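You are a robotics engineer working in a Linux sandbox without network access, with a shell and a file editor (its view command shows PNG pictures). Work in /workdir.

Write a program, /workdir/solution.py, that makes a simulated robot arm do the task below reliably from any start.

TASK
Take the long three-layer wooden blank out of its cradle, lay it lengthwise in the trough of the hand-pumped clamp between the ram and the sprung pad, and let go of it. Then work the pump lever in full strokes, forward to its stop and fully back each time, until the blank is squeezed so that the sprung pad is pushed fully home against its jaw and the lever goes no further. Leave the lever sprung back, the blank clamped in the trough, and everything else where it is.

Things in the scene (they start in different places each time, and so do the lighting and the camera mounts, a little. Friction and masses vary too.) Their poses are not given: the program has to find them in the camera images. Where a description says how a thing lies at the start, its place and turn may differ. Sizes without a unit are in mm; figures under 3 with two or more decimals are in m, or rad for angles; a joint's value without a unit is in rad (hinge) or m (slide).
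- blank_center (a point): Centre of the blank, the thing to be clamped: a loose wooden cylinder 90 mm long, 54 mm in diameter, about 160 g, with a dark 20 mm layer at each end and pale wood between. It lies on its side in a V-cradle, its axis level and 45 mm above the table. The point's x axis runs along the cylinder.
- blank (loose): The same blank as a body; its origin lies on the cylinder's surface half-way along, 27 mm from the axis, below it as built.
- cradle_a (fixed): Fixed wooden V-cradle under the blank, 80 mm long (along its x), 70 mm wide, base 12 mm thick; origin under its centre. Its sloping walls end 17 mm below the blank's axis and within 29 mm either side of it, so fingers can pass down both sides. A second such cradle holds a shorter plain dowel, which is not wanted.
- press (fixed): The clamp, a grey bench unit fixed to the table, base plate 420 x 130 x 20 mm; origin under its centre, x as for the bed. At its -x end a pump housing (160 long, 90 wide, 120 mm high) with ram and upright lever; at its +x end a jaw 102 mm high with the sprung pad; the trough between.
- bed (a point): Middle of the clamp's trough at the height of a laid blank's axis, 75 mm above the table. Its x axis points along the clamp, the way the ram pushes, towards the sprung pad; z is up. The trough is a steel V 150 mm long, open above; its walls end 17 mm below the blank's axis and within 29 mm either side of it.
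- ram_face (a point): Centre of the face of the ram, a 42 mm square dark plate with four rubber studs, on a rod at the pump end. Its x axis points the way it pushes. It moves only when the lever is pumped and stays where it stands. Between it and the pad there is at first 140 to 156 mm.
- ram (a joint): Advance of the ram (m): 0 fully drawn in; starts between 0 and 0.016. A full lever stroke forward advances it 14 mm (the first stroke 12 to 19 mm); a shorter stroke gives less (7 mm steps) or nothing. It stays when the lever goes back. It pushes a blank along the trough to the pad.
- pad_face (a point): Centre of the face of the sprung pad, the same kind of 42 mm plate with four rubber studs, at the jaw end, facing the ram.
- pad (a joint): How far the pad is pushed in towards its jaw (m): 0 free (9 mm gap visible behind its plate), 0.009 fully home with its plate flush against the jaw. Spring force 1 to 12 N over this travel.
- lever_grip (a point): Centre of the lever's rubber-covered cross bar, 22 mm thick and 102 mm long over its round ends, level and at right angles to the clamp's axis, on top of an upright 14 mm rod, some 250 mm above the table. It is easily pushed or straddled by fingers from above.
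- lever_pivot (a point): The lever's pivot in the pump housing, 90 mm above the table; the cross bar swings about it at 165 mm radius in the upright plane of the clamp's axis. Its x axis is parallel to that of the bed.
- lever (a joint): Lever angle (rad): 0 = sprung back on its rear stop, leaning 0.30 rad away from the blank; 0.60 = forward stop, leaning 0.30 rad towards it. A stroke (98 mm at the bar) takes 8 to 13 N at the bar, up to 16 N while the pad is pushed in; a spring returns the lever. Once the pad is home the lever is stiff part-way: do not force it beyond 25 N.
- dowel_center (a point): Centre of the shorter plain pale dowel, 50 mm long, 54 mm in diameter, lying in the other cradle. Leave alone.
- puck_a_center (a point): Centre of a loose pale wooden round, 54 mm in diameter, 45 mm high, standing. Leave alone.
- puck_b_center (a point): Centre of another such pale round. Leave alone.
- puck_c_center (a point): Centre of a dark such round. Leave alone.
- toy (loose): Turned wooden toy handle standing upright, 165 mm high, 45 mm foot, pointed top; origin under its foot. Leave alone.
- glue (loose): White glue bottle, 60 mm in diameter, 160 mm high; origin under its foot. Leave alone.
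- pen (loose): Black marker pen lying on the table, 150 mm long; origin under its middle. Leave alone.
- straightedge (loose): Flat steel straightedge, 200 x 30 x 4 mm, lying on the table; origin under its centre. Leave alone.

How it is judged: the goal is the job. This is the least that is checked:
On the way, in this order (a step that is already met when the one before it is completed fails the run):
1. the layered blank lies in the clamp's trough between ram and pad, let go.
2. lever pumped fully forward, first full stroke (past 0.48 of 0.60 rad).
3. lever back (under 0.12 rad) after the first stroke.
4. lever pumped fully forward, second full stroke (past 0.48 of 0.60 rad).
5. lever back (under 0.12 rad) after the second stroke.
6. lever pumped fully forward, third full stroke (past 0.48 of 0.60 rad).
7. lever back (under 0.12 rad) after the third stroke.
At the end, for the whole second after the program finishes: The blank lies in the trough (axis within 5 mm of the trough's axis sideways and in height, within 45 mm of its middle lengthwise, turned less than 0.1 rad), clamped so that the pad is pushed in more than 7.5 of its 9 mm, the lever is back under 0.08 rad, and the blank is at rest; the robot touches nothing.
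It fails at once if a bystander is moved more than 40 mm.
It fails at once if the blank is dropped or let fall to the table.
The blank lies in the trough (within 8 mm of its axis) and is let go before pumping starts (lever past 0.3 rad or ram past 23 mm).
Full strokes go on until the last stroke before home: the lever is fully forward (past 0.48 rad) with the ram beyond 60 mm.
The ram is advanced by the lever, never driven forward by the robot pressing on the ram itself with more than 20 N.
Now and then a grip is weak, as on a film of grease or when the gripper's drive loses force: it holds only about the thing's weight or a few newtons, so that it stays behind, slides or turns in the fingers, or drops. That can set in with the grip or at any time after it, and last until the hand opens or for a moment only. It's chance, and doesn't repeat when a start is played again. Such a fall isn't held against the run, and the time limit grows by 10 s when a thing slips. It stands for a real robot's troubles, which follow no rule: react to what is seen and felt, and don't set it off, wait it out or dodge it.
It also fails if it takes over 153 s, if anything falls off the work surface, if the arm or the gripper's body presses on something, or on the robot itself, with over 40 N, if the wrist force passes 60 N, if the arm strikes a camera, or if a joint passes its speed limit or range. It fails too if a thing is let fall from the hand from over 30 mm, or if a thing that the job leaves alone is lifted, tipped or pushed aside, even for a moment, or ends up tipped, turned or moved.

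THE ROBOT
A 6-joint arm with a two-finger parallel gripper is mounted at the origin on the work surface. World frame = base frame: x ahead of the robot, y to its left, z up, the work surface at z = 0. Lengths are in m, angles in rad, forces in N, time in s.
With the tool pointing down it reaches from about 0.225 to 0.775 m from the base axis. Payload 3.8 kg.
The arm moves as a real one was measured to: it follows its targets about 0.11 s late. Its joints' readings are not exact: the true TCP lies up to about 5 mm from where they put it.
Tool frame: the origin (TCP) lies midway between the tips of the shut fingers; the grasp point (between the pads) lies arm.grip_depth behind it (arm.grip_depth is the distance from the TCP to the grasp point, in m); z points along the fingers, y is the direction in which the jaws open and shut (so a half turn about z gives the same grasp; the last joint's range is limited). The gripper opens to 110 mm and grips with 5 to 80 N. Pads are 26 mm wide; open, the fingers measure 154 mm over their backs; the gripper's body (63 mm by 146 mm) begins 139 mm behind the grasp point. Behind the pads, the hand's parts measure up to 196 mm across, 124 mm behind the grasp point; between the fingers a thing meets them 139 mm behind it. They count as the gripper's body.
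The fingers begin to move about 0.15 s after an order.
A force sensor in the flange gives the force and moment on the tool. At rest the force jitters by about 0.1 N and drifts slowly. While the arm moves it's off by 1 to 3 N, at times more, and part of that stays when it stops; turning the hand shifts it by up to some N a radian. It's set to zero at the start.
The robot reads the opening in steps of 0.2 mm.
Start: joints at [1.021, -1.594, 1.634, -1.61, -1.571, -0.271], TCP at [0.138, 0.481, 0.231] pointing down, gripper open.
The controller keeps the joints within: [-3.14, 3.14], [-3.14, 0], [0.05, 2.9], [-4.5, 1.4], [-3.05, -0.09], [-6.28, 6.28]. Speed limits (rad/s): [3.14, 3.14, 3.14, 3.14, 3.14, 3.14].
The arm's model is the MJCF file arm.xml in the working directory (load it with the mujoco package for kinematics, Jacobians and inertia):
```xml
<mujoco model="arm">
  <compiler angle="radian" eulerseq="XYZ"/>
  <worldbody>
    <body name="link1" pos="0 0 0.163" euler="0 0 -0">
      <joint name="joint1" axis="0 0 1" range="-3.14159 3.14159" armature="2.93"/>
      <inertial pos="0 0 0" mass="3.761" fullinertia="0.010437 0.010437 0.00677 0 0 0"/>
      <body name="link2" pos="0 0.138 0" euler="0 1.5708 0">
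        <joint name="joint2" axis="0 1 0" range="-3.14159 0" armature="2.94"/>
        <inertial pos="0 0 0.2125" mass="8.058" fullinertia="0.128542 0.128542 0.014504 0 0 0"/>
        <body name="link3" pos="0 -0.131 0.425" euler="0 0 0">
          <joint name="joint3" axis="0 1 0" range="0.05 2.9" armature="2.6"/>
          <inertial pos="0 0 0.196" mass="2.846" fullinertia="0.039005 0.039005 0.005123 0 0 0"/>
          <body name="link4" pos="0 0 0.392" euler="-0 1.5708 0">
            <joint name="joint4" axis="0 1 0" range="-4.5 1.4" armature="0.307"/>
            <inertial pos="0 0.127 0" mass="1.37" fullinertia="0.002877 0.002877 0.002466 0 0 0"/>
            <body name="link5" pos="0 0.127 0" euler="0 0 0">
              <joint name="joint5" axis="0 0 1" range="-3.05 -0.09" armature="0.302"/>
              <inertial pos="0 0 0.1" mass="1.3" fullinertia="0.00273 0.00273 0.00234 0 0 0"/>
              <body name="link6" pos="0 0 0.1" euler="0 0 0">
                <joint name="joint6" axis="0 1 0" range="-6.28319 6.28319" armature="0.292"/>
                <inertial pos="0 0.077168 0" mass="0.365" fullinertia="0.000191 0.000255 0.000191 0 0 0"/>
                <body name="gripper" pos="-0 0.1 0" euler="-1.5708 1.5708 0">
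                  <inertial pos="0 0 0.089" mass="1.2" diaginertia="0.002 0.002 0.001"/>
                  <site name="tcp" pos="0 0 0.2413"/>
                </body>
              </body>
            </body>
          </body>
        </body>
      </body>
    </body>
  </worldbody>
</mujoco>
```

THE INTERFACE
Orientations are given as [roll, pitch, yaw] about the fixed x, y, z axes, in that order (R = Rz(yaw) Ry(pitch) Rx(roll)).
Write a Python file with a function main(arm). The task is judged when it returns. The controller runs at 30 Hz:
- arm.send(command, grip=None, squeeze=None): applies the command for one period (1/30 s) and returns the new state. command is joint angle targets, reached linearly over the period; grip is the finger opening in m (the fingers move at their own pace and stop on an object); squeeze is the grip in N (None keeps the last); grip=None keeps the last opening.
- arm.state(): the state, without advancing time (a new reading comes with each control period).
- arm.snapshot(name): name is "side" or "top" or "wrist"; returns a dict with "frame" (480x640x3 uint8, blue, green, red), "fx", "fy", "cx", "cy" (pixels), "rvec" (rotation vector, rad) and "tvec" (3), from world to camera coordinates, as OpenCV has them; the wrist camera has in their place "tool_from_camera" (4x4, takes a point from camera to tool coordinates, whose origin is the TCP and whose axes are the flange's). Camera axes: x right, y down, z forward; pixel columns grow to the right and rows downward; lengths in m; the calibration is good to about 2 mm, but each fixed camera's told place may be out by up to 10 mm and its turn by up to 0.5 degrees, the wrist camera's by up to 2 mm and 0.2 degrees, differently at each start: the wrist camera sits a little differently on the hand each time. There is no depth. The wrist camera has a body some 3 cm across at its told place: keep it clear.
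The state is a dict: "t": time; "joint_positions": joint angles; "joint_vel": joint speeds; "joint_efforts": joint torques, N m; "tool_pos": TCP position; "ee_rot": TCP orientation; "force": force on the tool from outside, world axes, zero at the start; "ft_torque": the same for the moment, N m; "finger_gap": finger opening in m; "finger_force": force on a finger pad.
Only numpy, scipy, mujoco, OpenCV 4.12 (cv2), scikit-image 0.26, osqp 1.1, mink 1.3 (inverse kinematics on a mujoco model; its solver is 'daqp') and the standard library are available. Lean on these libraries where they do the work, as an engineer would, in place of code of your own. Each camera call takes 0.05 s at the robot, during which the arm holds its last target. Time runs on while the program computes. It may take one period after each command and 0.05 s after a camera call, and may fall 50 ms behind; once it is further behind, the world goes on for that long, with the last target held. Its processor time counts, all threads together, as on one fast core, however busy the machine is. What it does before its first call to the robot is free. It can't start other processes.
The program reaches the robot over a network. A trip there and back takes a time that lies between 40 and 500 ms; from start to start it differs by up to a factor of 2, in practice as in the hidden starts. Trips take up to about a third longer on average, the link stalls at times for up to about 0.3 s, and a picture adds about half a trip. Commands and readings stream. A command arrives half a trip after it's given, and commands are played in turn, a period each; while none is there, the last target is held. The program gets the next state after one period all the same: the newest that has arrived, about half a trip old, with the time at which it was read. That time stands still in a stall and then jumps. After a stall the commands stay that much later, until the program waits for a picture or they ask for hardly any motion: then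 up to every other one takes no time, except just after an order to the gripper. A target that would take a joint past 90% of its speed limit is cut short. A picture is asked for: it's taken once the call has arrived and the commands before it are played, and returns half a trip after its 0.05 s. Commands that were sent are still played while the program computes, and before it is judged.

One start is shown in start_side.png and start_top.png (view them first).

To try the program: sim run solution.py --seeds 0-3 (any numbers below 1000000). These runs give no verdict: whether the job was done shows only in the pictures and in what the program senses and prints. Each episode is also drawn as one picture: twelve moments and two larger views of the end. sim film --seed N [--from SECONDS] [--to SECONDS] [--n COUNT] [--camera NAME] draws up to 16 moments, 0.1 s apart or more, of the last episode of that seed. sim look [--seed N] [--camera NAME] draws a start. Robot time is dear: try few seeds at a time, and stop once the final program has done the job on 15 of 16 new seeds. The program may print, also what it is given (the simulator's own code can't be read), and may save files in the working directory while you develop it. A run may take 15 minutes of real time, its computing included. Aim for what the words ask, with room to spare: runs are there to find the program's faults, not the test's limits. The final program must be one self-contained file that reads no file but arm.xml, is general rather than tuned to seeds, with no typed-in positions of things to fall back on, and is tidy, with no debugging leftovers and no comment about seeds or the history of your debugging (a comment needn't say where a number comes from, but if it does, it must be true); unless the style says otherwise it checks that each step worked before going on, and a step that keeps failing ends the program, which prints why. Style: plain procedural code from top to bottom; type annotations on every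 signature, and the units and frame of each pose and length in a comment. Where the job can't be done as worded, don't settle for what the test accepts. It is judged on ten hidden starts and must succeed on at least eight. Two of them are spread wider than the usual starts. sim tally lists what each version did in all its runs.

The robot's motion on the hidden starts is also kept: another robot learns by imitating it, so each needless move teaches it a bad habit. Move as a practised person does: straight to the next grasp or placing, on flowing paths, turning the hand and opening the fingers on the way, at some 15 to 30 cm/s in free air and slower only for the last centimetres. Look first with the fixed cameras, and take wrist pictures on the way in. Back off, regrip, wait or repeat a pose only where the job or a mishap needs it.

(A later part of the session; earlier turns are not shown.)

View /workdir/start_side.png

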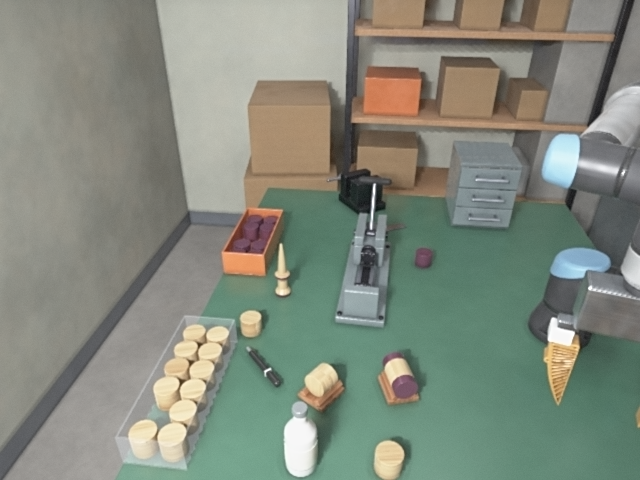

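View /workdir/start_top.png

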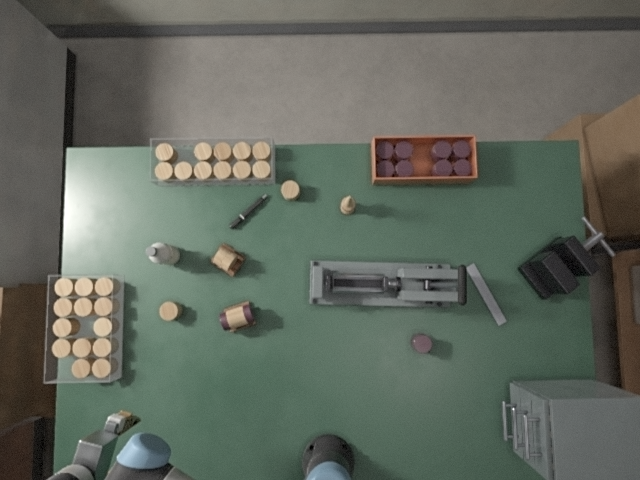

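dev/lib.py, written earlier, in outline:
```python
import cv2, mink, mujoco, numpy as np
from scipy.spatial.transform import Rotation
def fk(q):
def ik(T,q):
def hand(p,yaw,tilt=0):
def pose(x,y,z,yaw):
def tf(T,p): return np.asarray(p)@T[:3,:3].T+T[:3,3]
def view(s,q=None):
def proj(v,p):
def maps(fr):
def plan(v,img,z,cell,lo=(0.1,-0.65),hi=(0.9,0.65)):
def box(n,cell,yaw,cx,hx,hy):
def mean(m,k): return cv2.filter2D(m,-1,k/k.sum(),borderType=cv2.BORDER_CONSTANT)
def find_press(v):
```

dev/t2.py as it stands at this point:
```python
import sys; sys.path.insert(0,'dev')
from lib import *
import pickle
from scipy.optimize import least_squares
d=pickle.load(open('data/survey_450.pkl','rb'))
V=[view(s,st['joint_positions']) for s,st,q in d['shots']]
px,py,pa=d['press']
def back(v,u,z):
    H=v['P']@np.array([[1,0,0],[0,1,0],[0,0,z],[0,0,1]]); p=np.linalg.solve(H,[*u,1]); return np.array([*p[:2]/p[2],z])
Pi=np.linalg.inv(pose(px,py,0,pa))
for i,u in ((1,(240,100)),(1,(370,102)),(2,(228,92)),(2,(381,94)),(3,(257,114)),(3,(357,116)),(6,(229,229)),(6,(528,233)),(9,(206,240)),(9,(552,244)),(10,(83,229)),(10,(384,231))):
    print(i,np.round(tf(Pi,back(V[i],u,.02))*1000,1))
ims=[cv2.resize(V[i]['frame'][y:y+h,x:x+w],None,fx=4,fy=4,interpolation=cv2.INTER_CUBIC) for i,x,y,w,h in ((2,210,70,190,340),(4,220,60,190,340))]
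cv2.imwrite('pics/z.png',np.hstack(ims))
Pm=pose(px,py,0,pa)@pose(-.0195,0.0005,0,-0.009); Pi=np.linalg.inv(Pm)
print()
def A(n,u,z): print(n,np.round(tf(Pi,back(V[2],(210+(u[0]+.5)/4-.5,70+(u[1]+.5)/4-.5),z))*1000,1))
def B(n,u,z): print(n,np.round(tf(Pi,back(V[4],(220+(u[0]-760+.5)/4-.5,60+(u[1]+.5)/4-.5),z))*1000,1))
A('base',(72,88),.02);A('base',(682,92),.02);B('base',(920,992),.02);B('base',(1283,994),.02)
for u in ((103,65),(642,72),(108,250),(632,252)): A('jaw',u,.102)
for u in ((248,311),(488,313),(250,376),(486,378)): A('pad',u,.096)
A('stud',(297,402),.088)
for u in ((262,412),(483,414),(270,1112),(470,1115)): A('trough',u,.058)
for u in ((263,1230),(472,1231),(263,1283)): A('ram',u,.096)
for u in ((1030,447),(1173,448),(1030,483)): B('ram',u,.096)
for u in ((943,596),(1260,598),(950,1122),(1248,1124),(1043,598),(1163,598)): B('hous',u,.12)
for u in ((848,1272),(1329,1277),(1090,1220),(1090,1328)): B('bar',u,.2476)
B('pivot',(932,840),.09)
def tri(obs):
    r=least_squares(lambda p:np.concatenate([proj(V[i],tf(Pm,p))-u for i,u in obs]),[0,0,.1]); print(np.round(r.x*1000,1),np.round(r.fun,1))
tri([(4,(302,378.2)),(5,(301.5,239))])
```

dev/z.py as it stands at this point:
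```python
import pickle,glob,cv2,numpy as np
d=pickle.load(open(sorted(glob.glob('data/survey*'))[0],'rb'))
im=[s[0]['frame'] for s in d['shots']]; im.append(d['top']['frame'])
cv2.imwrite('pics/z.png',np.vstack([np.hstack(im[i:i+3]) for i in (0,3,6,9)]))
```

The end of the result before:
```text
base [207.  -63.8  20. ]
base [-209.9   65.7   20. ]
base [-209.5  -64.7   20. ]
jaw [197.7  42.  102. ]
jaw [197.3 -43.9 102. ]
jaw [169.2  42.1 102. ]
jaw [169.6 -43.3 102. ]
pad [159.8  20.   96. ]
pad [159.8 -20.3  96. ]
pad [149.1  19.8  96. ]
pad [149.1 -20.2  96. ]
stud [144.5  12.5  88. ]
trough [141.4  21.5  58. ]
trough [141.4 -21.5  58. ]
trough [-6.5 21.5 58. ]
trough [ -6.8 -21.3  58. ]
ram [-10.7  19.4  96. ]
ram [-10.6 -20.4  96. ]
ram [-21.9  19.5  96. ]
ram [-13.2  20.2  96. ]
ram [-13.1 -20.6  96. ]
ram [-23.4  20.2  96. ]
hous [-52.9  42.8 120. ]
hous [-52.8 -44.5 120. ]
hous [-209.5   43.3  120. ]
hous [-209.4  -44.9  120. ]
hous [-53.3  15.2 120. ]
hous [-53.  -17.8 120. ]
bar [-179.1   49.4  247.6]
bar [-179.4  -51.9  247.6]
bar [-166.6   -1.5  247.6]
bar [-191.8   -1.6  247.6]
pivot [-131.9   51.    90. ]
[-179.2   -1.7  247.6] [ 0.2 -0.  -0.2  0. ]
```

```bash
cd /workdir; cat >> dev/lib.py <<'E'

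from scipy.ndimage import map_coordinates, gaussian_filter1d
from scipy.optimize import least_squares
import itertools
def mat(p):
    T=np.eye(4); T[:3,:3]=Rotation.from_euler('xyz',p[3:]).as_matrix(); T[:3,3]=p[:3]; return T
BOXES=[((-.21,.21),(-.065,.065),(0,.02)),((-.21,-.05),(-.045,.045),(.02,.12)),((.17,.2),(-.044,.044),(.02,.102))]
def corners(b): return np.array(list(itertools.product(*b)))
def fill(mask,v,pts):
    cv2.fillConvexPoly(mask,cv2.convexHull(np.round(proj(v,pts)).astype(np.int32)),1)
def hand_mask(v,tool,gap,held):
    m=np.zeros((480,640),np.uint8)
    for s in (-1,1):
        pts=np.vstack([corners(((-.017,.017),(s*(gap/2-.003),s*(gap/2+.008)),(.002,.002))),corners(((-.019,.019),(s*(gap/2-.003),s*(gap/2+.045)),(-.12,-.12)))])
        fill(m,v,tf(tool,pts))
    m[395:]=1
    if held: fill(m,v,tf(tool,corners(((-.055,.055),(-.03,.03),(-.035,.01)))))
    return m
def press_edges(v,T):
    pts=[];tan=[];out=[]
    mask=np.zeros((480,640),np.uint8)
    for b in BOXES+[((-.19,-.168),(-.051,.051),(.237,.259))]: fill(mask,v,tf(T,corners(b)))
    for b in BOXES:
        c=corners(b); mid=c.mean(0)
        for a,e in itertools.combinations(c,2):
            if np.count_nonzero(a!=e)==1 and a[2]==e[2]:
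                L=np.linalg.norm(e-a); p=np.linspace(a,e,int(L/.004))[2:-2]; o=(a+e)/2-mid; o[2]=0
                pts.append(p); tan.append(np.tile((e-a)/L,(len(p),1))); out.append(np.tile(o/np.linalg.norm(o),(len(p),1)))
    pts,tan,out=map(np.vstack,(pts,tan,out))
    u,n=normals(v,T,pts,tan,out)
    keep=map_coordinates(mask,(u+2*n)[:,::-1].T,order=0,cval=1)==0
    return pts[keep],tan[keep],out[keep]
def blank_edges(v,T):
    eye=tf(np.linalg.inv(T),v['eye']); mid=np.arctan2(eye[2],eye[1]); half=np.arccos(.027/np.hypot(eye[1],eye[2]))
    pts=[];tan=[];out=[]
    for x,s in ((-.045,-1),(-.025,1),(.025,-1),(.045,1)):
        for a in mid+half*np.linspace(-.75,.75,21):
            pts.append([x,.027*np.cos(a),.027*np.sin(a)]); tan.append([0,-np.sin(a),np.cos(a)]); out.append([s,0,0])
    for a in (mid-half,mid+half):
        for x in np.r_[np.linspace(-.042,-.028,10),np.linspace(.028,.042,10)]:
            r=np.array([0,np.cos(a),np.sin(a)]); pts.append(r*.027+[x,0,0]); tan.append([1,0,0]); out.append(r)
    return np.array(pts),np.array(tan,float),np.array(out,float)
def normals(v,T,pts,tan,out):
    u=proj(v,tf(T,pts)); t=proj(v,tf(T,pts+1e-3*tan))-u; o=proj(v,tf(T,pts+1e-3*out))-u
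    n=np.c_[t[:,1],-t[:,0]]/np.linalg.norm(t,axis=1)[:,None]
    return u,n*np.sign((n*o).sum(1))[:,None]
def fit(v,img,edges,p0,sigma,radii,mask=None,dbg=None,thr=0.012):
    p0=np.array(p0,float); p=p0.copy(); sigma=np.array(sigma); free=sigma>0
    for R in radii:
        T=mat(p); pts,tan,out=edges(v,T); u,n=normals(v,T,pts,tan,out)
        s=np.arange(-R-1,R+1.01,.5); S=u[:,None]+s[None,:,None]*n[:,None]
        c=[S[...,1],S[...,0]]
        ok=(S>1).all((1,2))&(S[...,0]<638).all(1)&(S[...,1]<478).all(1)
        if mask is not None: ok&=map_coordinates(mask,c,order=0).max(1)==0
        d=-2*gaussian_filter1d(map_coordinates(img,c,order=1),1.5,axis=1,order=1,mode='nearest')
        k=d[:,1:-1].argmax(1)+1; i=np.arange(len(k)); a,b,e=d[i,k-1],d[i,k],d[i,k+1]
        off=s[k]+.25*np.clip((a-e)/np.minimum(a-2*b+e,-1e-9),-2,2)
        good=ok&(b>thr); tg=u+off[:,None]*n
        def res(x):
            pp=p0.copy(); pp[free]+=x*sigma[free]
            return np.r_[((proj(v,tf(mat(pp),pts[good]))-tg[good])*n[good]).sum(1),x]
        r=least_squares(res,(p-p0)[free]/sigma[free],loss='cauchy',f_scale=max(R/5,.7),ftol=1e-4)
        p[free]=p0[free]+r.x*sigma[free]
    inl=np.abs(r.fun[:good.sum()])<1.5
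    if dbg is not None:
        for a in proj(v,tf(mat(p),pts[ok])): cv2.circle(dbg,tuple(np.round((a+.5)*3-.5).astype(int)),1,(0,0,255),-1)
        for a in tg[good]: cv2.circle(dbg,tuple(np.round((a+.5)*3-.5).astype(int)),1,(255,255,0),-1)
    return p,inl.sum()/max(ok.sum(),1),inl.sum()
def purple_map(fr):
    g,w,s=maps(fr); return -g-0.5*np.maximum(w-0.2,0)
E
cat > dev/t3.py <<'E'
import sys; sys.path.insert(0,'dev')
from lib import *
import pickle,time
np.set_printoptions(suppress=True,precision=4,linewidth=150)
d=pickle.load(open('data/survey_450.pkl','rb'))
px,py,pa=d['press'];bx,by,ba=d['blank']
ims=[]
for i,(s,st,q) in enumerate(d['shots']):
    v=view(s,q); g,w,_=maps(v['frame']); m=hand_mask(v,fk(q),st['finger_gap'],False)
    dbg=cv2.resize(np.where(m[...,None]>0,v['frame']//2,v['frame']),None,fx=3,fy=3,interpolation=cv2.INTER_CUBIC)
    t=time.time()
    if i>0:
        print(i,'press',fit(v,-g,press_edges,[px,py,0,0,0,pa],[.02,.02,0,0,0,.05],(30,10,4,3),m,dbg),time.time()-t)
        print(i,'pressz',fit(v,-g,press_edges,[px,py,0,0,0,pa],[.02,.02,.01,0,0,.05],(30,10,4,3),m))
    if i in (0,3,8,9):
        b=find_blank(v); print(b)
        print(i,'   blank',fit(v,purple_map(v['frame']),blank_edges,[b[1],b[2],.045,0,0,b[3]],[.02,.02,0,0,0,.2],(8,4,3),m,dbg))
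        print(i,'   blankz',fit(v,purple_map(v['frame']),blank_edges,[b[1],b[2],.045,0,0,b[3]],[.02,.02,0.03,0,0.3,.2],(8,4,3),m))
    ims.append(dbg)
v=view(d['top']); print(fit(v,-maps(v['frame'])[0],press_edges,[px,py,0,0,0,pa],[.02,.02,0,0,0,.05],(5,3)))
cv2.imwrite('pics/z.png',np.hstack([ims[0][:,600:1250],ims[3][:,700:1500]]))
E
python dev/t3.py
```

View /workdir/pics/z.png

```text
(0.9295625686645508, np.float64(0.544), np.float64(0.32599999999999996), np.float64(1.5))
0    blank (array([0.5446, 0.3279, 0.045 , 0.    , 0.    , 1.5562]), np.float64(0.7419354838709677), np.int64(92))
0    blankz (array([0.5446, 0.3269, 0.0407, 0.    , 0.0101, 1.5499]), np.float64(0.7016129032258065), np.int64(87))
1 press (array([0.4547, 0.0241, 0.    , 0.    , 0.    , 1.8303]), np.float64(1.0), np.int64(195)) 0.02060413360595703
1 pressz (array([0.4547, 0.0242, 0.0007, 0.    , 0.    , 1.8302]), np.float64(1.0), np.int64(204))
2 press (array([0.4547, 0.0242, 0.    , 0.    , 0.    , 1.8299]), np.float64(1.0), np.int64(157)) 0.0187680721282959
2 pressz (array([ 0.4547,  0.0243, -0.0007,  0.    ,  0.    ,  1.8299]), np.float64(1.0), np.int64(157))
3 press (array([0.4551, 0.0233, 0.    , 0.    , 0.    , 1.8317]), np.float64(0.7578347578347578), np.int64(266)) 0.02235579490661621
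3 pressz (array([0.4551, 0.0228, 0.0055, 0.    , 0.    , 1.8311]), np.float64(0.8994082840236687), np.int64(304))
(0.8598893284797668, np.float64(0.54), np.float64(0.32599999999999996), np.float64(1.5))
3    blank (array([0.544 , 0.3223, 0.045 , 0.    , 0.    , 1.5278]), np.float64(0.7580645161290323), np.int64(94))
3    blankz (array([0.5453, 0.3234, 0.0405, 0.    , 0.0101, 1.5178]), np.float64(0.8064516129032258), np.int64(100))
4 press (array([0.4545, 0.0261, 0.    , 0.    , 0.    , 1.8317]), np.float64(0.9487179487179487), np.int64(222)) 0.020630359649658203
4 pressz (array([0.4541, 0.0273, 0.0025, 0.    , 0.    , 1.8311]), np.float64(0.8870967741935484), np.int64(220))
5 press (array([0.4498, 0.0449, 0.    , 0.    , 0.    , 1.8307]), np.float64(0.8888888888888888), np.int64(120)) 0.015888452529907227
5 pressz (array([0.4498, 0.0449, 0.0013, 0.    , 0.    , 1.8308]), np.float64(0.9836065573770492), np.int64(120))
6 press (array([0.4587, 0.0231, 0.    , 0.    , 0.    , 1.8235]), np.float64(0.8529411764705882), np.int64(145)) 0.019802570343017578
6 pressz (array([ 0.4593,  0.0272, -0.0066,  0.    ,  0.    ,  1.8262]), np.float64(0.9704142011834319), np.int64(164))
7 press (array([0.4569, 0.0274, 0.    , 0.    , 0.    , 1.8418]), np.float64(0.7697368421052632), np.int64(117)) 0.018482208251953125
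7 pressz (array([ 0.4628,  0.0209, -0.0107,  0.    ,  0.    ,  1.8314]), np.float64(0.9741935483870968), np.int64(151))
8 press (array([0.4552, 0.0236, 0.    , 0.    , 0.    , 1.8308]), np.float64(0.7538940809968847), np.int64(242)) 0.022896528244018555
8 pressz (array([0.4551, 0.0232, 0.0034, 0.    , 0.    , 1.8296]), np.float64(0.9558232931726908), np.int64(238))
(0.8640472292900085, np.float64(0.54), np.float64(0.32599999999999996), np.float64(1.5))
8    blank (array([0.5441, 0.3225, 0.045 , 0.    , 0.    , 1.524 ]), np.float64(0.7661290322580645), np.int64(95))
8    blankz (array([0.5453, 0.3234, 0.0412, 0.    , 0.0123, 1.5132]), np.float64(0.7661290322580645), np.int64(95))
9 press (array([0.4523, 0.0291, 0.    , 0.    , 0.    , 1.8279]), np.float64(0.9567901234567902), np.int64(155)) 0.019144058227539062
9 pressz (array([ 0.4519,  0.027 , -0.0032,  0.    ,  0.    ,  1.8289]), np.float64(1.0), np.int64(160))
(0.9251387715339661, np.float64(0.544), np.float64(0.32999999999999996), np.float64(1.5))
9    blank (array([0.5428, 0.3261, 0.045 , 0.    , 0.    , 1.51  ]), np.float64(0.8145161290322581), np.int64(101))
9    blankz (array([0.5435, 0.3235, 0.0489, 0.    , 0.0331, 1.5131]), np.float64(0.7741935483870968), np.int64(96))
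10 press (array([0.4539, 0.0252, 0.    , 0.    , 0.    , 1.8317]), np.float64(0.9464285714285714), np.int64(159)) 0.017270565032958984
10 pressz (array([ 0.452 ,  0.0279, -0.0045,  0.    ,  0.    ,  1.8305]), np.float64(0.9761904761904762), np.int64(164))
(array([0.449 , 0.0454, 0.    , 0.    , 0.    , 1.8413]), np.float64(0.9711751662971175), np.int64(438))
```

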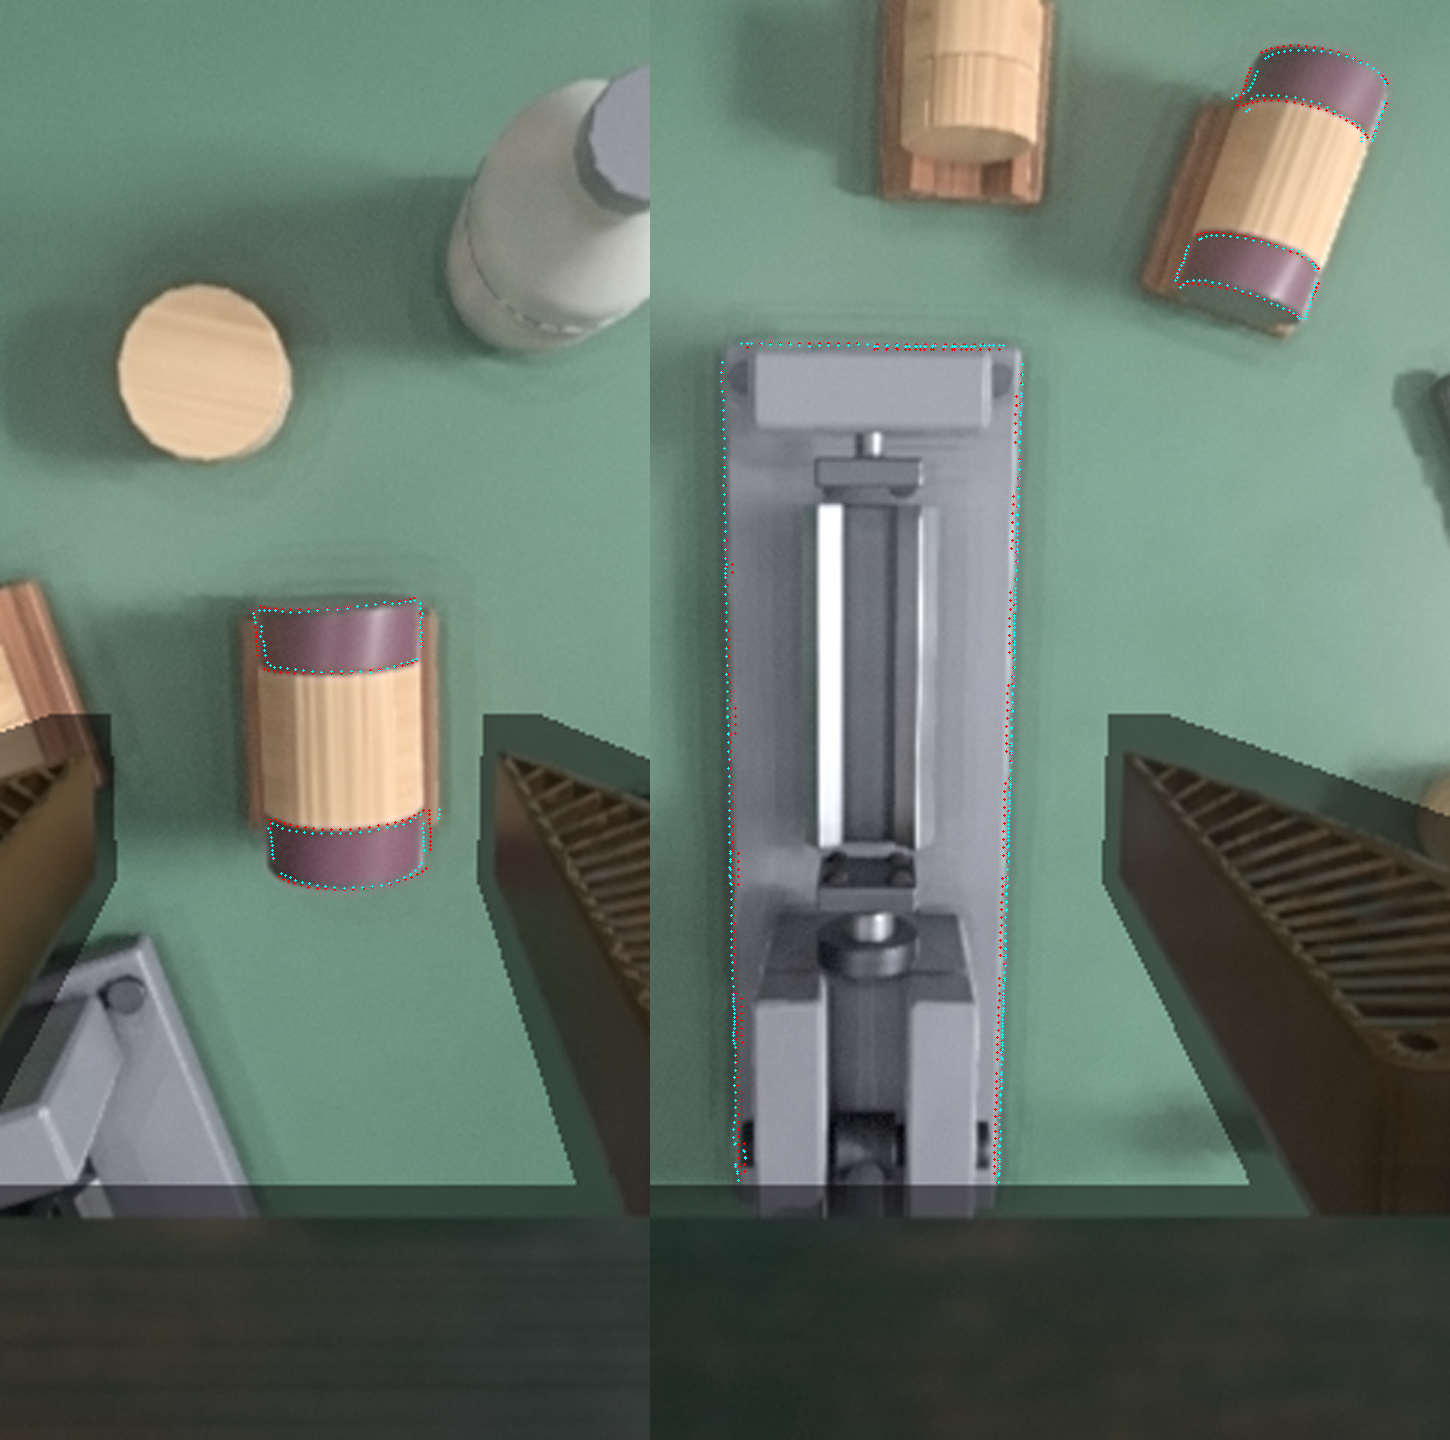

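```bash
cd /workdir; cat > dev/part1.py <<'E'
"""Lay the layered blank in the clamp's trough and pump the lever until the pad is home.

Units: m, rad, N and s throughout; px where said.
Frames:
  world  the robot's base frame, z up, the table at z = 0
  tool   origin at the TCP, z along the fingers, y across the jaws
  clamp  origin on the table under the base plate's centre, x the way the ram pushes, z up
  blank  origin at the blank's centre, x along its axis
A "pose" is [x, y, z, roll, pitch, yaw] (m, rad) in the world frame unless said otherwise.
"""
import itertools
from dataclasses import dataclass
from typing import Any, Callable, NamedTuple, Optional

import cv2
import mink
import mujoco
import numpy as np
from scipy.ndimage import gaussian_filter1d, map_coordinates
from scipy.optimize import least_squares
from scipy.spatial.transform import Rotation

# The blank (m, blank frame).
BLANK_RADIUS = 0.027
BLANK_END = 0.045           # x of its end faces
BLANK_SEAM = 0.025          # x where the dark layers meet the pale wood
CRADLE_AXIS_Z = 0.045       # m, world: height of its axis in the cradle

# The clamp (m, clamp frame); a box is its (x, y, z) ranges.
BASE_BOX = ((-0.210, 0.210), (-0.065, 0.065), (0.0, 0.020))
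HOUSING_BOX = ((-0.210, -0.050), (-0.045, 0.045), (0.020, 0.120))
JAW_BOX = ((0.170, 0.200), (-0.044, 0.044), (0.020, 0.102))
BED = np.array([0.068, 0.0, 0.075])         # centre of a blank laid mid-trough
PIVOT = np.array([-0.130, 0.0, 0.090])      # the lever's pivot
PAD_HOME_X = 0.155          # the pad's face when pushed home
LEVER_RADIUS = 0.165        # pivot to the cross bar's axis
BAR_RADIUS = 0.011
BAR_HALF_LENGTH = 0.051
LEVER_LEAN = 0.30           # rad, backward lean of the lever on its rear stop
LEVER_STOP = 0.60           # rad, lever angle at the forward stop

# The hand (m, tool frame).
FINGER_HALF_WIDTH = 0.013   # along x
GRASP_GAP = 0.080           # opening to pass down both sides of the blank
PUSH_GAP = 0.040            # opening to push the bar on both sides of its rod
TIP_BELOW_AXIS = 0.013      # the fingertips reach this far past the blank's axis
TIP_BELOW_BAR = 0.016       # and this far past the bar's axis
SQUEEZE = 40.0              # N

# Motion.
PERIOD = 1 / 30             # s
FREE_SPEED = 0.27           # m/s
NEAR_SPEED = 0.08           # m/s, last centimetres before a grasp or a placing
TURN_SPEED = 1.3            # rad/s

MODEL = mujoco.MjModel.from_xml_path("arm.xml")
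CONFIGURATION = mink.Configuration(MODEL)
TCP_TASK = mink.FrameTask("tcp", "site", position_cost=1.0, orientation_cost=0.3)
cv2.setNumThreads(1)


class Failure(Exception):
    """A step could not be done; the message says why."""


@dataclass
class Robot:
    """The link to the arm, with what was last sent and last heard."""
    arm: Any
    joints: np.ndarray      # rad, last joint targets
    pose: np.ndarray        # last target pose of the tool
    state: dict             # newest reading


class View(NamedTuple):
    """One picture, as colour measures per pixel, and where it was taken from."""
    green: np.ndarray       # above 0 on the table's mat, below 0 on the dark layers
    warm: np.ndarray        # red over blue: above 0 on wood
    light: np.ndarray       # logarithm of the brightness
    hidden: np.ndarray      # 1 where the hand is in the way
    projection: np.ndarray  # 3x4, world (m) to px
    eye: np.ndarray         # m, world: the camera's place


class Edges(NamedTuple):
    """Samples of a thing's visible edges, one row each, in the thing's own frame."""
    point: np.ndarray       # m
    along: np.ndarray       # unit vector along the edge
    across: np.ndarray      # unit vector across it, the way the cue falls
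    cue: np.ndarray         # index of the image in which the edge shows


# ---------------------------------------------------------------- geometry

def matrix(pose: np.ndarray) -> np.ndarray:
    """4x4 transform of a pose."""
    transform = np.eye(4)
    transform[:3, :3] = Rotation.from_euler("xyz", pose[3:]).as_matrix()
    transform[:3, 3] = pose[:3]
    return transform


def apply(transform: np.ndarray, points: np.ndarray) -> np.ndarray:
    """Points (m) taken through a 4x4 transform."""
    return np.asarray(points) @ transform[:3, :3].T + transform[:3, 3]


def local(pose: np.ndarray, points: np.ndarray) -> np.ndarray:
    """World points (m) in the frame that has this pose."""
    return apply(np.linalg.inv(matrix(pose)), points)


def corners(box: tuple) -> np.ndarray:
    """The eight corners (m) of a box, in the box's frame."""
    return np.array(list(itertools.product(*box)))


def nearest_turn(angle: float, near: float, step: float = np.pi) -> float:
    """The angle (rad) changed by whole steps so as to lie closest to `near`."""
    return angle + step * round((near - angle) / step)


def hand_down(position: np.ndarray, yaw: float) -> np.ndarray:
    """Tool pose with the TCP at a world position (m) and the fingers pointing down."""
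    return np.array([*position, np.pi, 0.0, yaw])


def at_height(pose: np.ndarray, z: float) -> np.ndarray:
    """The same pose at another world height (m)."""
    return np.array([pose[0], pose[1], z, *pose[3:]])


def bar_centre(angle: float) -> np.ndarray:
    """Centre of the cross bar (m, clamp frame) at a lever angle (rad)."""
    lean = angle - LEVER_LEAN
    return PIVOT + LEVER_RADIUS * np.array([np.sin(lean), 0.0, np.cos(lean)])


# ---------------------------------------------------------------- motion

def solve_joints(pose: np.ndarray, start: np.ndarray) -> Optional[np.ndarray]:
    """Joint angles (rad) near `start` that give the tool this pose; None if out of reach."""
    CONFIGURATION.update(start)
    TCP_TASK.set_target(mink.SE3.from_matrix(matrix(pose)))
    for _ in range(40):
        if np.abs(TCP_TASK.compute_error(CONFIGURATION)).max() < 1e-5:
            return CONFIGURATION.q.copy()
        step = mink.solve_ik(CONFIGURATION, [TCP_TASK], 1.0, "daqp", damping=1e-6)
        CONFIGURATION.integrate_inplace(step / max(1.0, np.abs(step).max() / 0.3), 1.0)
    return None


def command(robot: Robot, pose: np.ndarray, gap: Optional[float] = None) -> None:
    """Send one period's tool pose and, if given, a finger opening (m)."""
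    joints = solve_joints(pose, robot.joints)
    if joints is None:
        raise Failure(f"the point {np.round(pose[:3], 3)} is out of the arm's reach")
    robot.joints, robot.pose = joints, pose
    robot.state = robot.arm.send(joints, grip=gap, squeeze=None if gap is None else SQUEEZE)


def curve(*controls: np.ndarray) -> np.ndarray:
    """Poses along the Bezier curve with these control poses."""
    share = np.linspace(0.0, 1.0, 40)[:, None, None]
    poses = np.array(controls)[None].repeat(40, axis=0)
    while poses.shape[1] > 1:
        poses = (1 - share) * poses[:, :-1] + share * poses[:, 1:]
    return poses[:, 0]


def timed(legs: list[tuple[np.ndarray, float]], blend: float = 0.45) -> np.ndarray:
    """One pose a period along legs of (poses, speed in m/s), eased over `blend` seconds."""
    poses = np.vstack([leg for leg, _ in legs])
    speeds = np.concatenate([np.full(len(leg), speed) for leg, speed in legs])[1:]
    steps = np.diff(poses, axis=0)
    spans = np.maximum(np.linalg.norm(steps[:, :3], axis=1) / speeds,
                       np.linalg.norm(steps[:, 3:], axis=1) / TURN_SPEED)
    times = np.r_[0.0, np.cumsum(spans + 1e-9)]
    window = np.hanning(round(blend / PERIOD) + 2)[1:-1]
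    ticks = PERIOD * np.arange(2 - len(window), times[-1] / PERIOD + len(window))
    return np.column_stack([np.convolve(np.interp(ticks, times, column), window / window.sum(), "valid")
                            for column in poses.T])


def follow(robot: Robot, path: np.ndarray, gap: Optional[float] = None) -> None:
    """Stream a timed path, ordering the finger opening (m) as it starts."""
    for index, pose in enumerate(path):
        command(robot, pose, gap if index == 0 else None)


def wait_until(robot: Robot, done: Callable[[dict], bool], timeout: float) -> bool:
    """Hold still until a reading meets the test; False if none does in `timeout` seconds."""
    for _ in range(round(timeout / PERIOD)):
        if done(robot.state):
            return True
        command(robot, robot.pose)
    return False


# ---------------------------------------------------------------- pictures

def project(projection: np.ndarray, points: np.ndarray) -> np.ndarray:
    """Pixel places (px) of world points (m)."""
    rays = points @ projection[:, :3].T + projection[:, 3]
    return rays[..., :2] / rays[..., 2:]


def paint(mask: np.ndarray, projection: np.ndarray, points: np.ndarray) -> None:
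    """Set the pixels covered by the convex hull of world points (m)."""
    pixels = np.round(project(projection, points)).astype(np.int32)
    cv2.fillConvexPoly(mask, cv2.convexHull(pixels), 1)


def make_view(shot: dict, tool: np.ndarray, gap: float) -> View:
    """Work up a snapshot taken with this tool pose and finger opening (m)."""
    lens = np.array([[shot["fx"], 0, shot["cx"]], [0, shot["fy"], shot["cy"]], [0, 0, 1]])
    hidden = np.zeros(shot["frame"].shape[:2], np.uint8)
    if "tool_from_camera" in shot:
        to_camera = np.linalg.inv(matrix(tool) @ shot["tool_from_camera"])
        for side in (-1, 1):
            # Each finger, with a margin, as a wedge from tip to root (m, tool frame).
            inner = side * (gap / 2 - 0.002)
            tip = corners(((-0.017, 0.017), (inner, inner + side * 0.010), (0.002,)))
            root = corners(((-0.019, 0.019), (inner, inner + side * 0.048), (-0.120,)))
            paint(hidden, lens @ to_camera[:3], apply(matrix(tool), np.vstack([tip, root])))
        hidden[396:] = 1    # px rows filled by the gripper's body
    else:
        to_camera = np.eye(4)
        to_camera[:3] = np.column_stack([cv2.Rodrigues(shot["rvec"])[0], shot["tvec"]])
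    blue, green, red = cv2.split(cv2.GaussianBlur(shot["frame"].astype(np.float32), (0, 0), 0.7))
    level = (blue + green + red) / 3 + 10
    return View((green - (red + blue) / 2) / level, (red - blue) / level, np.log(level),
                hidden, lens @ to_camera[:3], np.linalg.inv(to_camera)[:3, 3])


def look(robot: Robot, camera: str) -> View:
    """Take a picture; a wrist picture is taken once the hand has caught up with its target."""
    for _ in range(3 if camera == "wrist" else 0):
        command(robot, robot.pose)
    shot = robot.arm.snapshot(camera)
    robot.state = robot.arm.state()
    return make_view(shot, robot.pose, robot.state["finger_gap"])


def ramp(values: np.ndarray, zero: float, one: float) -> np.ndarray:
    """A soft threshold: 0 at `zero` and beyond, 1 at `one` and beyond."""
    return np.clip((values - zero) / (one - zero), 0, 1)


def patch(x: float, half_x: float, half_y: float, yaw: float, cell: float, reach: float) -> np.ndarray:
    """Filter kernel of a rectangle centred `x` along an axis turned by yaw (m, rad)."""
    count = int(reach / cell)
    world_y, world_x = np.mgrid[-count:count + 1, -count:count + 1] * cell
    along = world_x * np.cos(yaw) + world_y * np.sin(yaw)
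    across = world_y * np.cos(yaw) - world_x * np.sin(yaw)
    return (ramp(half_x - np.abs(along - x), -cell / 2, cell / 2)
            * ramp(half_y - np.abs(across), -cell / 2, cell / 2)).astype(np.float32)


def search(view: View, images: list[np.ndarray], kernels: Callable[[float], list[np.ndarray]],
           z: float, cell: float, turn_step: float) -> tuple[np.ndarray, float]:
    """Level pose at world height z (m) where every image best fills its kernel, and its score (0 to 1)."""
    # From the cells of a plan of the ground ahead of the robot to the world (m).
    to_world = np.array([[cell, 0, 0.0], [0, cell, -0.75], [0, 0, z], [0, 0, 1]])
    plans = [cv2.warpPerspective(image * (1 - view.hidden), view.projection @ to_world,
                                 (int(0.95 / cell), int(1.5 / cell)), flags=cv2.INTER_LINEAR | cv2.WARP_INVERSE_MAP)
             for image in images]
    best_pose, best_score = np.zeros(6), 0.0
    for yaw in np.arange(0.0, np.pi, turn_step):
        shares = [cv2.filter2D(plan, -1, kernel / kernel.sum(), borderType=cv2.BORDER_CONSTANT)
                  for plan, kernel in zip(plans, kernels(yaw))]
        _, score, _, place = cv2.minMaxLoc(np.prod(shares, axis=0))
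        if score > best_score:
            best_pose, best_score = np.array([*(to_world @ [*place, 1])[:3], 0, 0, yaw]), score
    return best_pose, best_score ** (1 / len(images))


def edge_pixels(view: View, pose: np.ndarray, edges: Edges) -> tuple[np.ndarray, np.ndarray]:
    """Pixel places (px) and unit normals of the edges of a thing at this pose."""
    projection = view.projection @ matrix(pose)
    pixels = project(projection, edges.point)
    along = project(projection, edges.point + 1e-3 * edges.along) - pixels
    across = project(projection, edges.point + 1e-3 * edges.across) - pixels
    normals = along[:, ::-1] * [1, -1] / np.linalg.norm(along, axis=1, keepdims=True)
    return pixels, normals * np.sign((normals * across).sum(axis=1, keepdims=True))


def fit_edges(view: View, cues: list[np.ndarray], model: Callable[[View, np.ndarray], Edges], guess: np.ndarray,
              spread: list[float], reaches: tuple[int, ...]) -> tuple[np.ndarray, float]:
    """Pose at which a model's edges meet those in the picture, and the share of them that do.

    spread says how far each part of the guessed pose may be out (m, rad; 0 holds it fixed);
    reaches are the distances (px) searched across the edges in successive rounds.
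    """
    scale = np.diag(spread)[:, np.array(spread) > 0]
    stack = np.array(cues)
    change, share = np.zeros(scale.shape[1]), 0.0
    for reach in reaches:
        edges = model(view, guess + scale @ change)
        pixels, normals = edge_pixels(view, guess + scale @ change, edges)
        offsets = np.arange(-reach - 1, reach + 1.1, 0.5)
        columns, rows = (pixels[:, None] + offsets[:, None] * normals[:, None]).transpose(2, 0, 1)
        seen = map_coordinates(view.hidden, [rows, columns], order=0, cval=1).max(axis=1) == 0
        profiles = map_coordinates(stack, [edges.cue[:, None] + 0 * rows, rows, columns], order=1)
        falls = -gaussian_filter1d(profiles, 1.5, axis=1, order=1, mode="nearest")
        peaks = falls[:, 1:-1].argmax(axis=1) + 1
        before, peak, after = (falls[np.arange(len(peaks)), peaks + shift] for shift in (-1, 0, 1))
        fraction = np.clip((before - after) / np.minimum(before - 2 * peak + after, -1e-9), -2, 2) / 4
        found = seen & (peak > 0.004)
        if found.sum() < 20:
            return guess, 0.0
        targets = (pixels + (offsets[peaks] + fraction)[:, None] * normals)[found]

        def misses(trial: np.ndarray) -> np.ndarray:
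            """Distances (px) from the found edges, then the change of pose in spreads."""
            moved = project(view.projection @ matrix(guess + scale @ trial), edges.point[found])
            return np.r_[((moved - targets) * normals[found]).sum(axis=1), trial]

        result = least_squares(misses, change, loss="cauchy", f_scale=max(reach / 5, 1.0), ftol=1e-4)
        change, share = result.x, np.sum(np.abs(result.fun[:found.sum()]) < 2.0) / seen.sum()
    return guess + scale @ change, share


# ---------------------------------------------------------------- finding the clamp and the blank

def clamp_outline(view: View, pose: np.ndarray) -> Edges:
    """The clamp's level edges that stand out against the mat."""
    boxes = (BASE_BOX, HOUSING_BOX, JAW_BOX)
    bar = bar_centre(0.0) + corners(((-BAR_RADIUS, BAR_RADIUS), (-BAR_HALF_LENGTH, BAR_HALF_LENGTH),
                                     (-BAR_RADIUS, BAR_RADIUS)))
    covered = np.zeros_like(view.hidden)
    for part in [bar, *map(corners, boxes)]:
        paint(covered, view.projection @ matrix(pose), part)
    samples = []
    for box in boxes:
        for start, end in itertools.combinations(corners(box), 2):
            if np.count_nonzero(start != end) == 1 and start[2] == end[2]:
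                length = np.linalg.norm(end - start)
                outward = ((start + end) / 2 - corners(box).mean(axis=0)) * [1, 1, 0]
                samples += [(point, (end - start) / length, outward / np.linalg.norm(outward), 0)
                            for point in np.linspace(start, end, int(length / 0.004))[2:-2]]
    edges = Edges(*map(np.array, zip(*samples)))
    pixels, normals = edge_pixels(view, pose, edges)
    outside = map_coordinates(covered, (pixels + 2 * normals).T[::-1], order=0, cval=1) == 0
    return Edges(*(field[outside] for field in edges))


def blank_outline(view: View, pose: np.ndarray) -> Edges:
    """The rims, seams and flanks of the blank; cue 0 is purple, 1 darkness, 2 brightness."""
    eye = local(pose, view.eye)
    facing, half_seen = np.arctan2(eye[2], eye[1]), np.arccos(BLANK_RADIUS / np.hypot(eye[1], eye[2]))
    axis = np.array([1.0, 0.0, 0.0])
    samples = []
    for side in (-1, 1):
        for angle in facing + half_seen * np.linspace(-0.7, 0.7, 21):
            radial = np.array([0.0, np.cos(angle), np.sin(angle)])
            around = np.array([0.0, -np.sin(angle), np.cos(angle)])
            samples.append((BLANK_RADIUS * radial + side * BLANK_END * axis, around, side * axis, 0))
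            samples.append((BLANK_RADIUS * radial + side * BLANK_SEAM * axis, around, -side * axis, 1))
        radial = np.array([0.0, np.cos(facing + side * half_seen), np.sin(facing + side * half_seen)])
        samples += [(BLANK_RADIUS * radial + x * axis, axis, radial, 0 if abs(x) > BLANK_SEAM else 2)
                    for x in np.linspace(-0.042, 0.042, 43) if abs(abs(x) - BLANK_SEAM) > 0.002]
    return Edges(*map(np.array, zip(*samples)))


def fit_blank(view: View, guess: np.ndarray, spread: list[float], reaches: tuple[int, ...]) -> tuple[np.ndarray, float]:
    """Refine a guess at the blank's pose; see fit_edges."""
    purple = -view.green - 0.5 * np.maximum(view.warm - 0.2, 0)
    return fit_edges(view, [purple, -0.3 * view.light, 0.3 * view.light], blank_outline, guess, spread, reaches)


def spot_blank(view: View) -> Optional[np.ndarray]:
    """Rough pose of a lying blank: pale wood between two purple layers. None if there is none."""
    cell = 0.005    # m
    purple = ramp(view.green, -0.02, -0.08) * ramp(view.warm, 0.42, 0.32)
    pale = ramp(view.warm, 0.10, 0.20) * ramp(view.green, -0.08, -0.04)

    def kernels(yaw: float) -> list[np.ndarray]:
        """The three layers seen from above (m, blank frame)."""
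        return [patch(x, half, 0.022, yaw, cell, 0.055) for x, half in ((-0.035, 0.010), (0.035, 0.010), (0, 0.025))]

    pose, score = search(view, [purple, purple, pale], kernels, CRADLE_AXIS_Z + 0.015, cell, 0.15)
    return at_height(pose, CRADLE_AXIS_Z) if score > 0.35 else None


def spot_clamp(view: View) -> np.ndarray:
    """Pose of the clamp from the top camera: a grey rectangle with mat all round it."""
    cell = 0.008    # m
    mat = ramp(view.green, 0.02, 0.08)
    grey = (1 - mat) * ramp(np.abs(view.warm), 0.15, 0.10)

    def kernels(yaw: float) -> list[np.ndarray]:
        """The base plate and a border round it (m, clamp frame)."""
        plate = patch(0, 0.210, 0.065, yaw, cell, 0.26)
        return [plate, patch(0, 0.235, 0.090, yaw, cell, 0.26) - plate]

    pose, score = search(view, [grey, mat], kernels, BASE_BOX[2][1], cell, 0.06)
    if score < 0.6:
        raise Failure("the top camera shows no clamp")
    # The pump end is the one with the dark cross bar over it and the pale housing cheeks.
    bar = bar_centre(0.0) + corners(((0,), np.linspace(-0.04, 0.04, 17), (0,)))
    cheeks = corners((np.linspace(-0.16, -0.07, 10), (-0.031, 0.031), (HOUSING_BOX[2][1],)))
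    choices = []
    for half_turn in (0.0, np.pi):
        guess = at_height(pose, 0.0) - [0, 0, 0, 0, 0, half_turn]
        fitted, _ = fit_edges(view, [-view.green], clamp_outline, guess, [0.01, 0.01, 0, 0, 0, 0.05], (5, 3))
        bar_light, cheek_light = (map_coordinates(view.light, project(view.projection @ matrix(fitted), points).T[::-1],
                                                  order=1).mean() for points in (bar, cheeks))
        choices.append((cheek_light - bar_light, fitted))
    return max(choices, key=lambda choice: choice[0])[1]

E
cat > dev/wrap.py <<'E'

import pickle as _p, time as _t
class _Proxy:
    def __init__(s,a): s.a=a; s.log=[]; s.shots=[]; s.grip_depth=a.grip_depth
    def send(s,c,grip=None,squeeze=None):
        st=s.a.send(c,grip=grip,squeeze=squeeze); s.log.append((np.array(c),grip,st)); return st
    def state(s): return s.a.state()
    def snapshot(s,n):
        r=s.a.snapshot(n); s.shots.append((n,r,s.a.state(),len(s.log))); return r
_main=main
def main(arm):
    p=_Proxy(arm)
    try: _main(p)
    finally:
        name='data/run_%d.pkl'%(_t.time_ns()//1000%10**11)
        _p.dump(dict(log=p.log,shots=p.shots,extra=globals().get('EXTRA')),open(name,'wb')); print(name)
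E
cat > dev/exp1.py <<'E'
EXTRA={}
def main(arm):
    np.set_printoptions(suppress=True,precision=4,linewidth=150)
    st=arm.state(); r=Robot(arm,np.array(st['joint_positions']),hand_down(st['tool_pos'],st['ee_rot'][2]),st)
    top=look(r,'top'); clamp=spot_clamp(top); b=spot_blank(top); print(clamp,b)
    cy=nearest_turn(clamp[5],r.pose[5]); yaw=nearest_turn(b[5],cy)
    follow(r,timed([(curve(r.pose,hand_down([b[0],b[1],.18],yaw)),FREE_SPEED)]),GRASP_GAP)
    v=look(r,'wrist'); b=spot_blank(v); b,s=fit_blank(v,b,[.01,.01,0,0,0,.2],(8,4,3)); print(b,s)
    g=hand_down(b[:3]-[0,0,TIP_BELOW_AXIS],nearest_turn(b[5],yaw))
    follow(r,timed([(curve(r.pose,at_height(g,.13),at_height(g,.07)),FREE_SPEED),(curve(at_height(g,.07),g),NEAR_SPEED)]))
    command(r,r.pose,0.0); wait_until(r,lambda s:False,1.5); print(r.state)
    h=hand_down(apply(matrix(clamp),BED+[0,0,.05]),cy)
    follow(r,timed([(curve(r.pose,at_height(g,.22),at_height(h,.2),h),FREE_SPEED)]))
    v=look(r,'wrist')
    held,s=fit_blank(v,np.r_[r.pose[:3]+[0,0,TIP_BELOW_AXIS],0,0,cy],[.01,.01,.01,0,.2,.02],(14,6,3)); print('held',local(r.pose,held[:3]),held[3:]-[0,0,cy],s)
    paint(v.hidden,v.projection@matrix(held),corners(((-.048,.048),(-.028,.028),(-.02,.02))))
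    clamp,s=fit_edges(v,[-v.green],clamp_outline,clamp,[.02,.02,0,0,0,.02],(34,10,4,3)); print(clamp,s)
    cy=nearest_turn(clamp[5],cy)
    p=hand_down(apply(matrix(clamp),BED)-(held[:3]-r.pose[:3])*[1,1,0]-[0,0,TIP_BELOW_AXIS],cy)
    follow(r,timed([(curve(r.pose,at_height(p,.1),at_height(p,p[2]+.006)),NEAR_SPEED)])); wait_until(r,lambda s:False,.7)
    f0=r.state['force'][2]; EXTRA['place']=len(arm.log)
    for q in timed([(curve(r.pose,at_height(p,p[2]-.008)),.003)]):
        command(r,q)
        if r.state['force'][2]-f0>8: break
    wait_until(r,lambda s:False,.7); print('placed',r.state['tool_pos'][2]-p[2],r.state['force'])
    EXTRA['place2']=len(arm.log)
    command(r,r.pose,GRASP_GAP); wait_until(r,lambda s:False,.8)
    C=lambda p:hand_down(apply(matrix(clamp),p),cy)
    follow(r,timed([(curve(r.pose,at_height(r.pose,.25),C([-.07,0,.3])),FREE_SPEED)]))
    v=look(r,'wrist')
    print(fit_blank(v,np.r_[apply(matrix(clamp),BED),0,0,cy],[.01,.01,0,0,0,.1],(8,4,3)),apply(matrix(clamp),BED))
    L=lambda a:C(bar_centre(a)-[BAR_RADIUS+FINGER_HALF_WIDTH,0,TIP_BELOW_BAR])
    follow(r,timed([(curve(r.pose,C([-.22,0,.32]),C([-.22,0,.28]),L(-.06)),FREE_SPEED)]),PUSH_GAP)
    EXTRA['clamp']=clamp; EXTRA['strokes']=[]
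    for k in range(7):
        wait_until(r,lambda s:False,.5)
        f0=np.array(r.state['force']); d=matrix(clamp)[:3,0]; i0=len(arm.log); stop=False
        legs=[(np.array([L(a) for a in np.linspace(-.06,.54,30)]),.04 if k<3 else .012),(np.array([L(a) for a in np.linspace(.54,.66,10)]),.006)]
        for q in timed(legs):
            command(r,q)
            if -(r.state['force']-f0)@d>19: stop=True; break
        wait_until(r,lambda s:False,.5); look(r,'wrist')
        a=np.arcsin((local(clamp,r.pose[:3])[0]+.024-PIVOT[0])/.165)+.3; print(k,a,r.state['force']-f0)
        follow(r,timed([(np.array([L(x) for x in np.linspace(a,-.06,30)]),.1)]))
        EXTRA['strokes'].append((i0,len(arm.log)))
        if a<.5: break
    follow(r,timed([(curve(r.pose,C([-.22,0,.32]),C([-.07,0,.3])),FREE_SPEED)]),.1); look(r,'wrist')
E
cat dev/part1.py dev/exp1.py dev/wrap.py > dev/x.py; sim run dev/x.py --seeds 1
```

```text
seed 1: ran (91.39 s, 0.67 s of it while the program computed)
  peaks (forces smoothed over 0.04 s; joint_speed as a share of its limit): {'wrist_N': 27.78, 'joint_speed': 0.25}
  printed:
    [0.4489 0.0456 0.     0.     0.     1.8412] [0.535 0.35  0.045 0.    0.    1.5  ]
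    [0.5437 0.3279 0.045  0.     0.     1.5305] 0.9074074074074074
    {'t': 6.4917, 'joint_positions': array([ 0.3302, -1.1553,  1.6281, -2.0428, -1.5706, -1.2004]), 'joint_vel': array([ 0.001 , -0.0007, -0.0022,  0.0009,  0.0014,  0.0006]), 'joint_efforts': array([ -0.875 , -39.7035, -22.998 ,  -3.7819,  -0.1793,  -0.0334]), 'tool_pos': array([0.5433, 0.328 , 0.032 ]), 'ee_rot': array([ 3.1409, -0.0001, -1.611 ]), 'force': array([-2.9369,  0.6871,  2.9577]), 'ft_torque': array([-0.2134,  1.2178, -0.0063]), 'finger_force': 39.99968871474266, 'finger_gap': 0.051198}
    held [ 0.0011 -0.0007 -0.0086] [ 0.     -0.0292  0.0291] 0.8543689320388349
    [0.455  0.0242 0.     0.     0.     1.8311] 1.0
    placed 8.971811345043212e-05 [ 1.2621  4.9511 16.5513]
    (array([ 0.4382,  0.0883,  0.075 ,  0.    ,  0.    , -1.3092]), np.float64(0.9320987654320988)) [0.4375 0.0899 0.075 ]
    0 0.6600000000000003 [  5.3296 -22.0138  11.7391]
    1 0.6600000000000003 [  5.1979 -22.3763  12.1504]
    2 0.6600000000000003 [  5.1858 -23.6166  11.9182]
    3 0.6600000000000003 [  5.3708 -22.4642  11.3408]
    4 0.6600000000000003 [  4.0702 -22.4217  12.8651]
    5 0.46484811579586827 [  3.4875 -20.1878  18.7755]
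    data/run_17964037292.pkl
seed 1 drawn, picture: /workdir/pics/film_10_1.png
1 run
```

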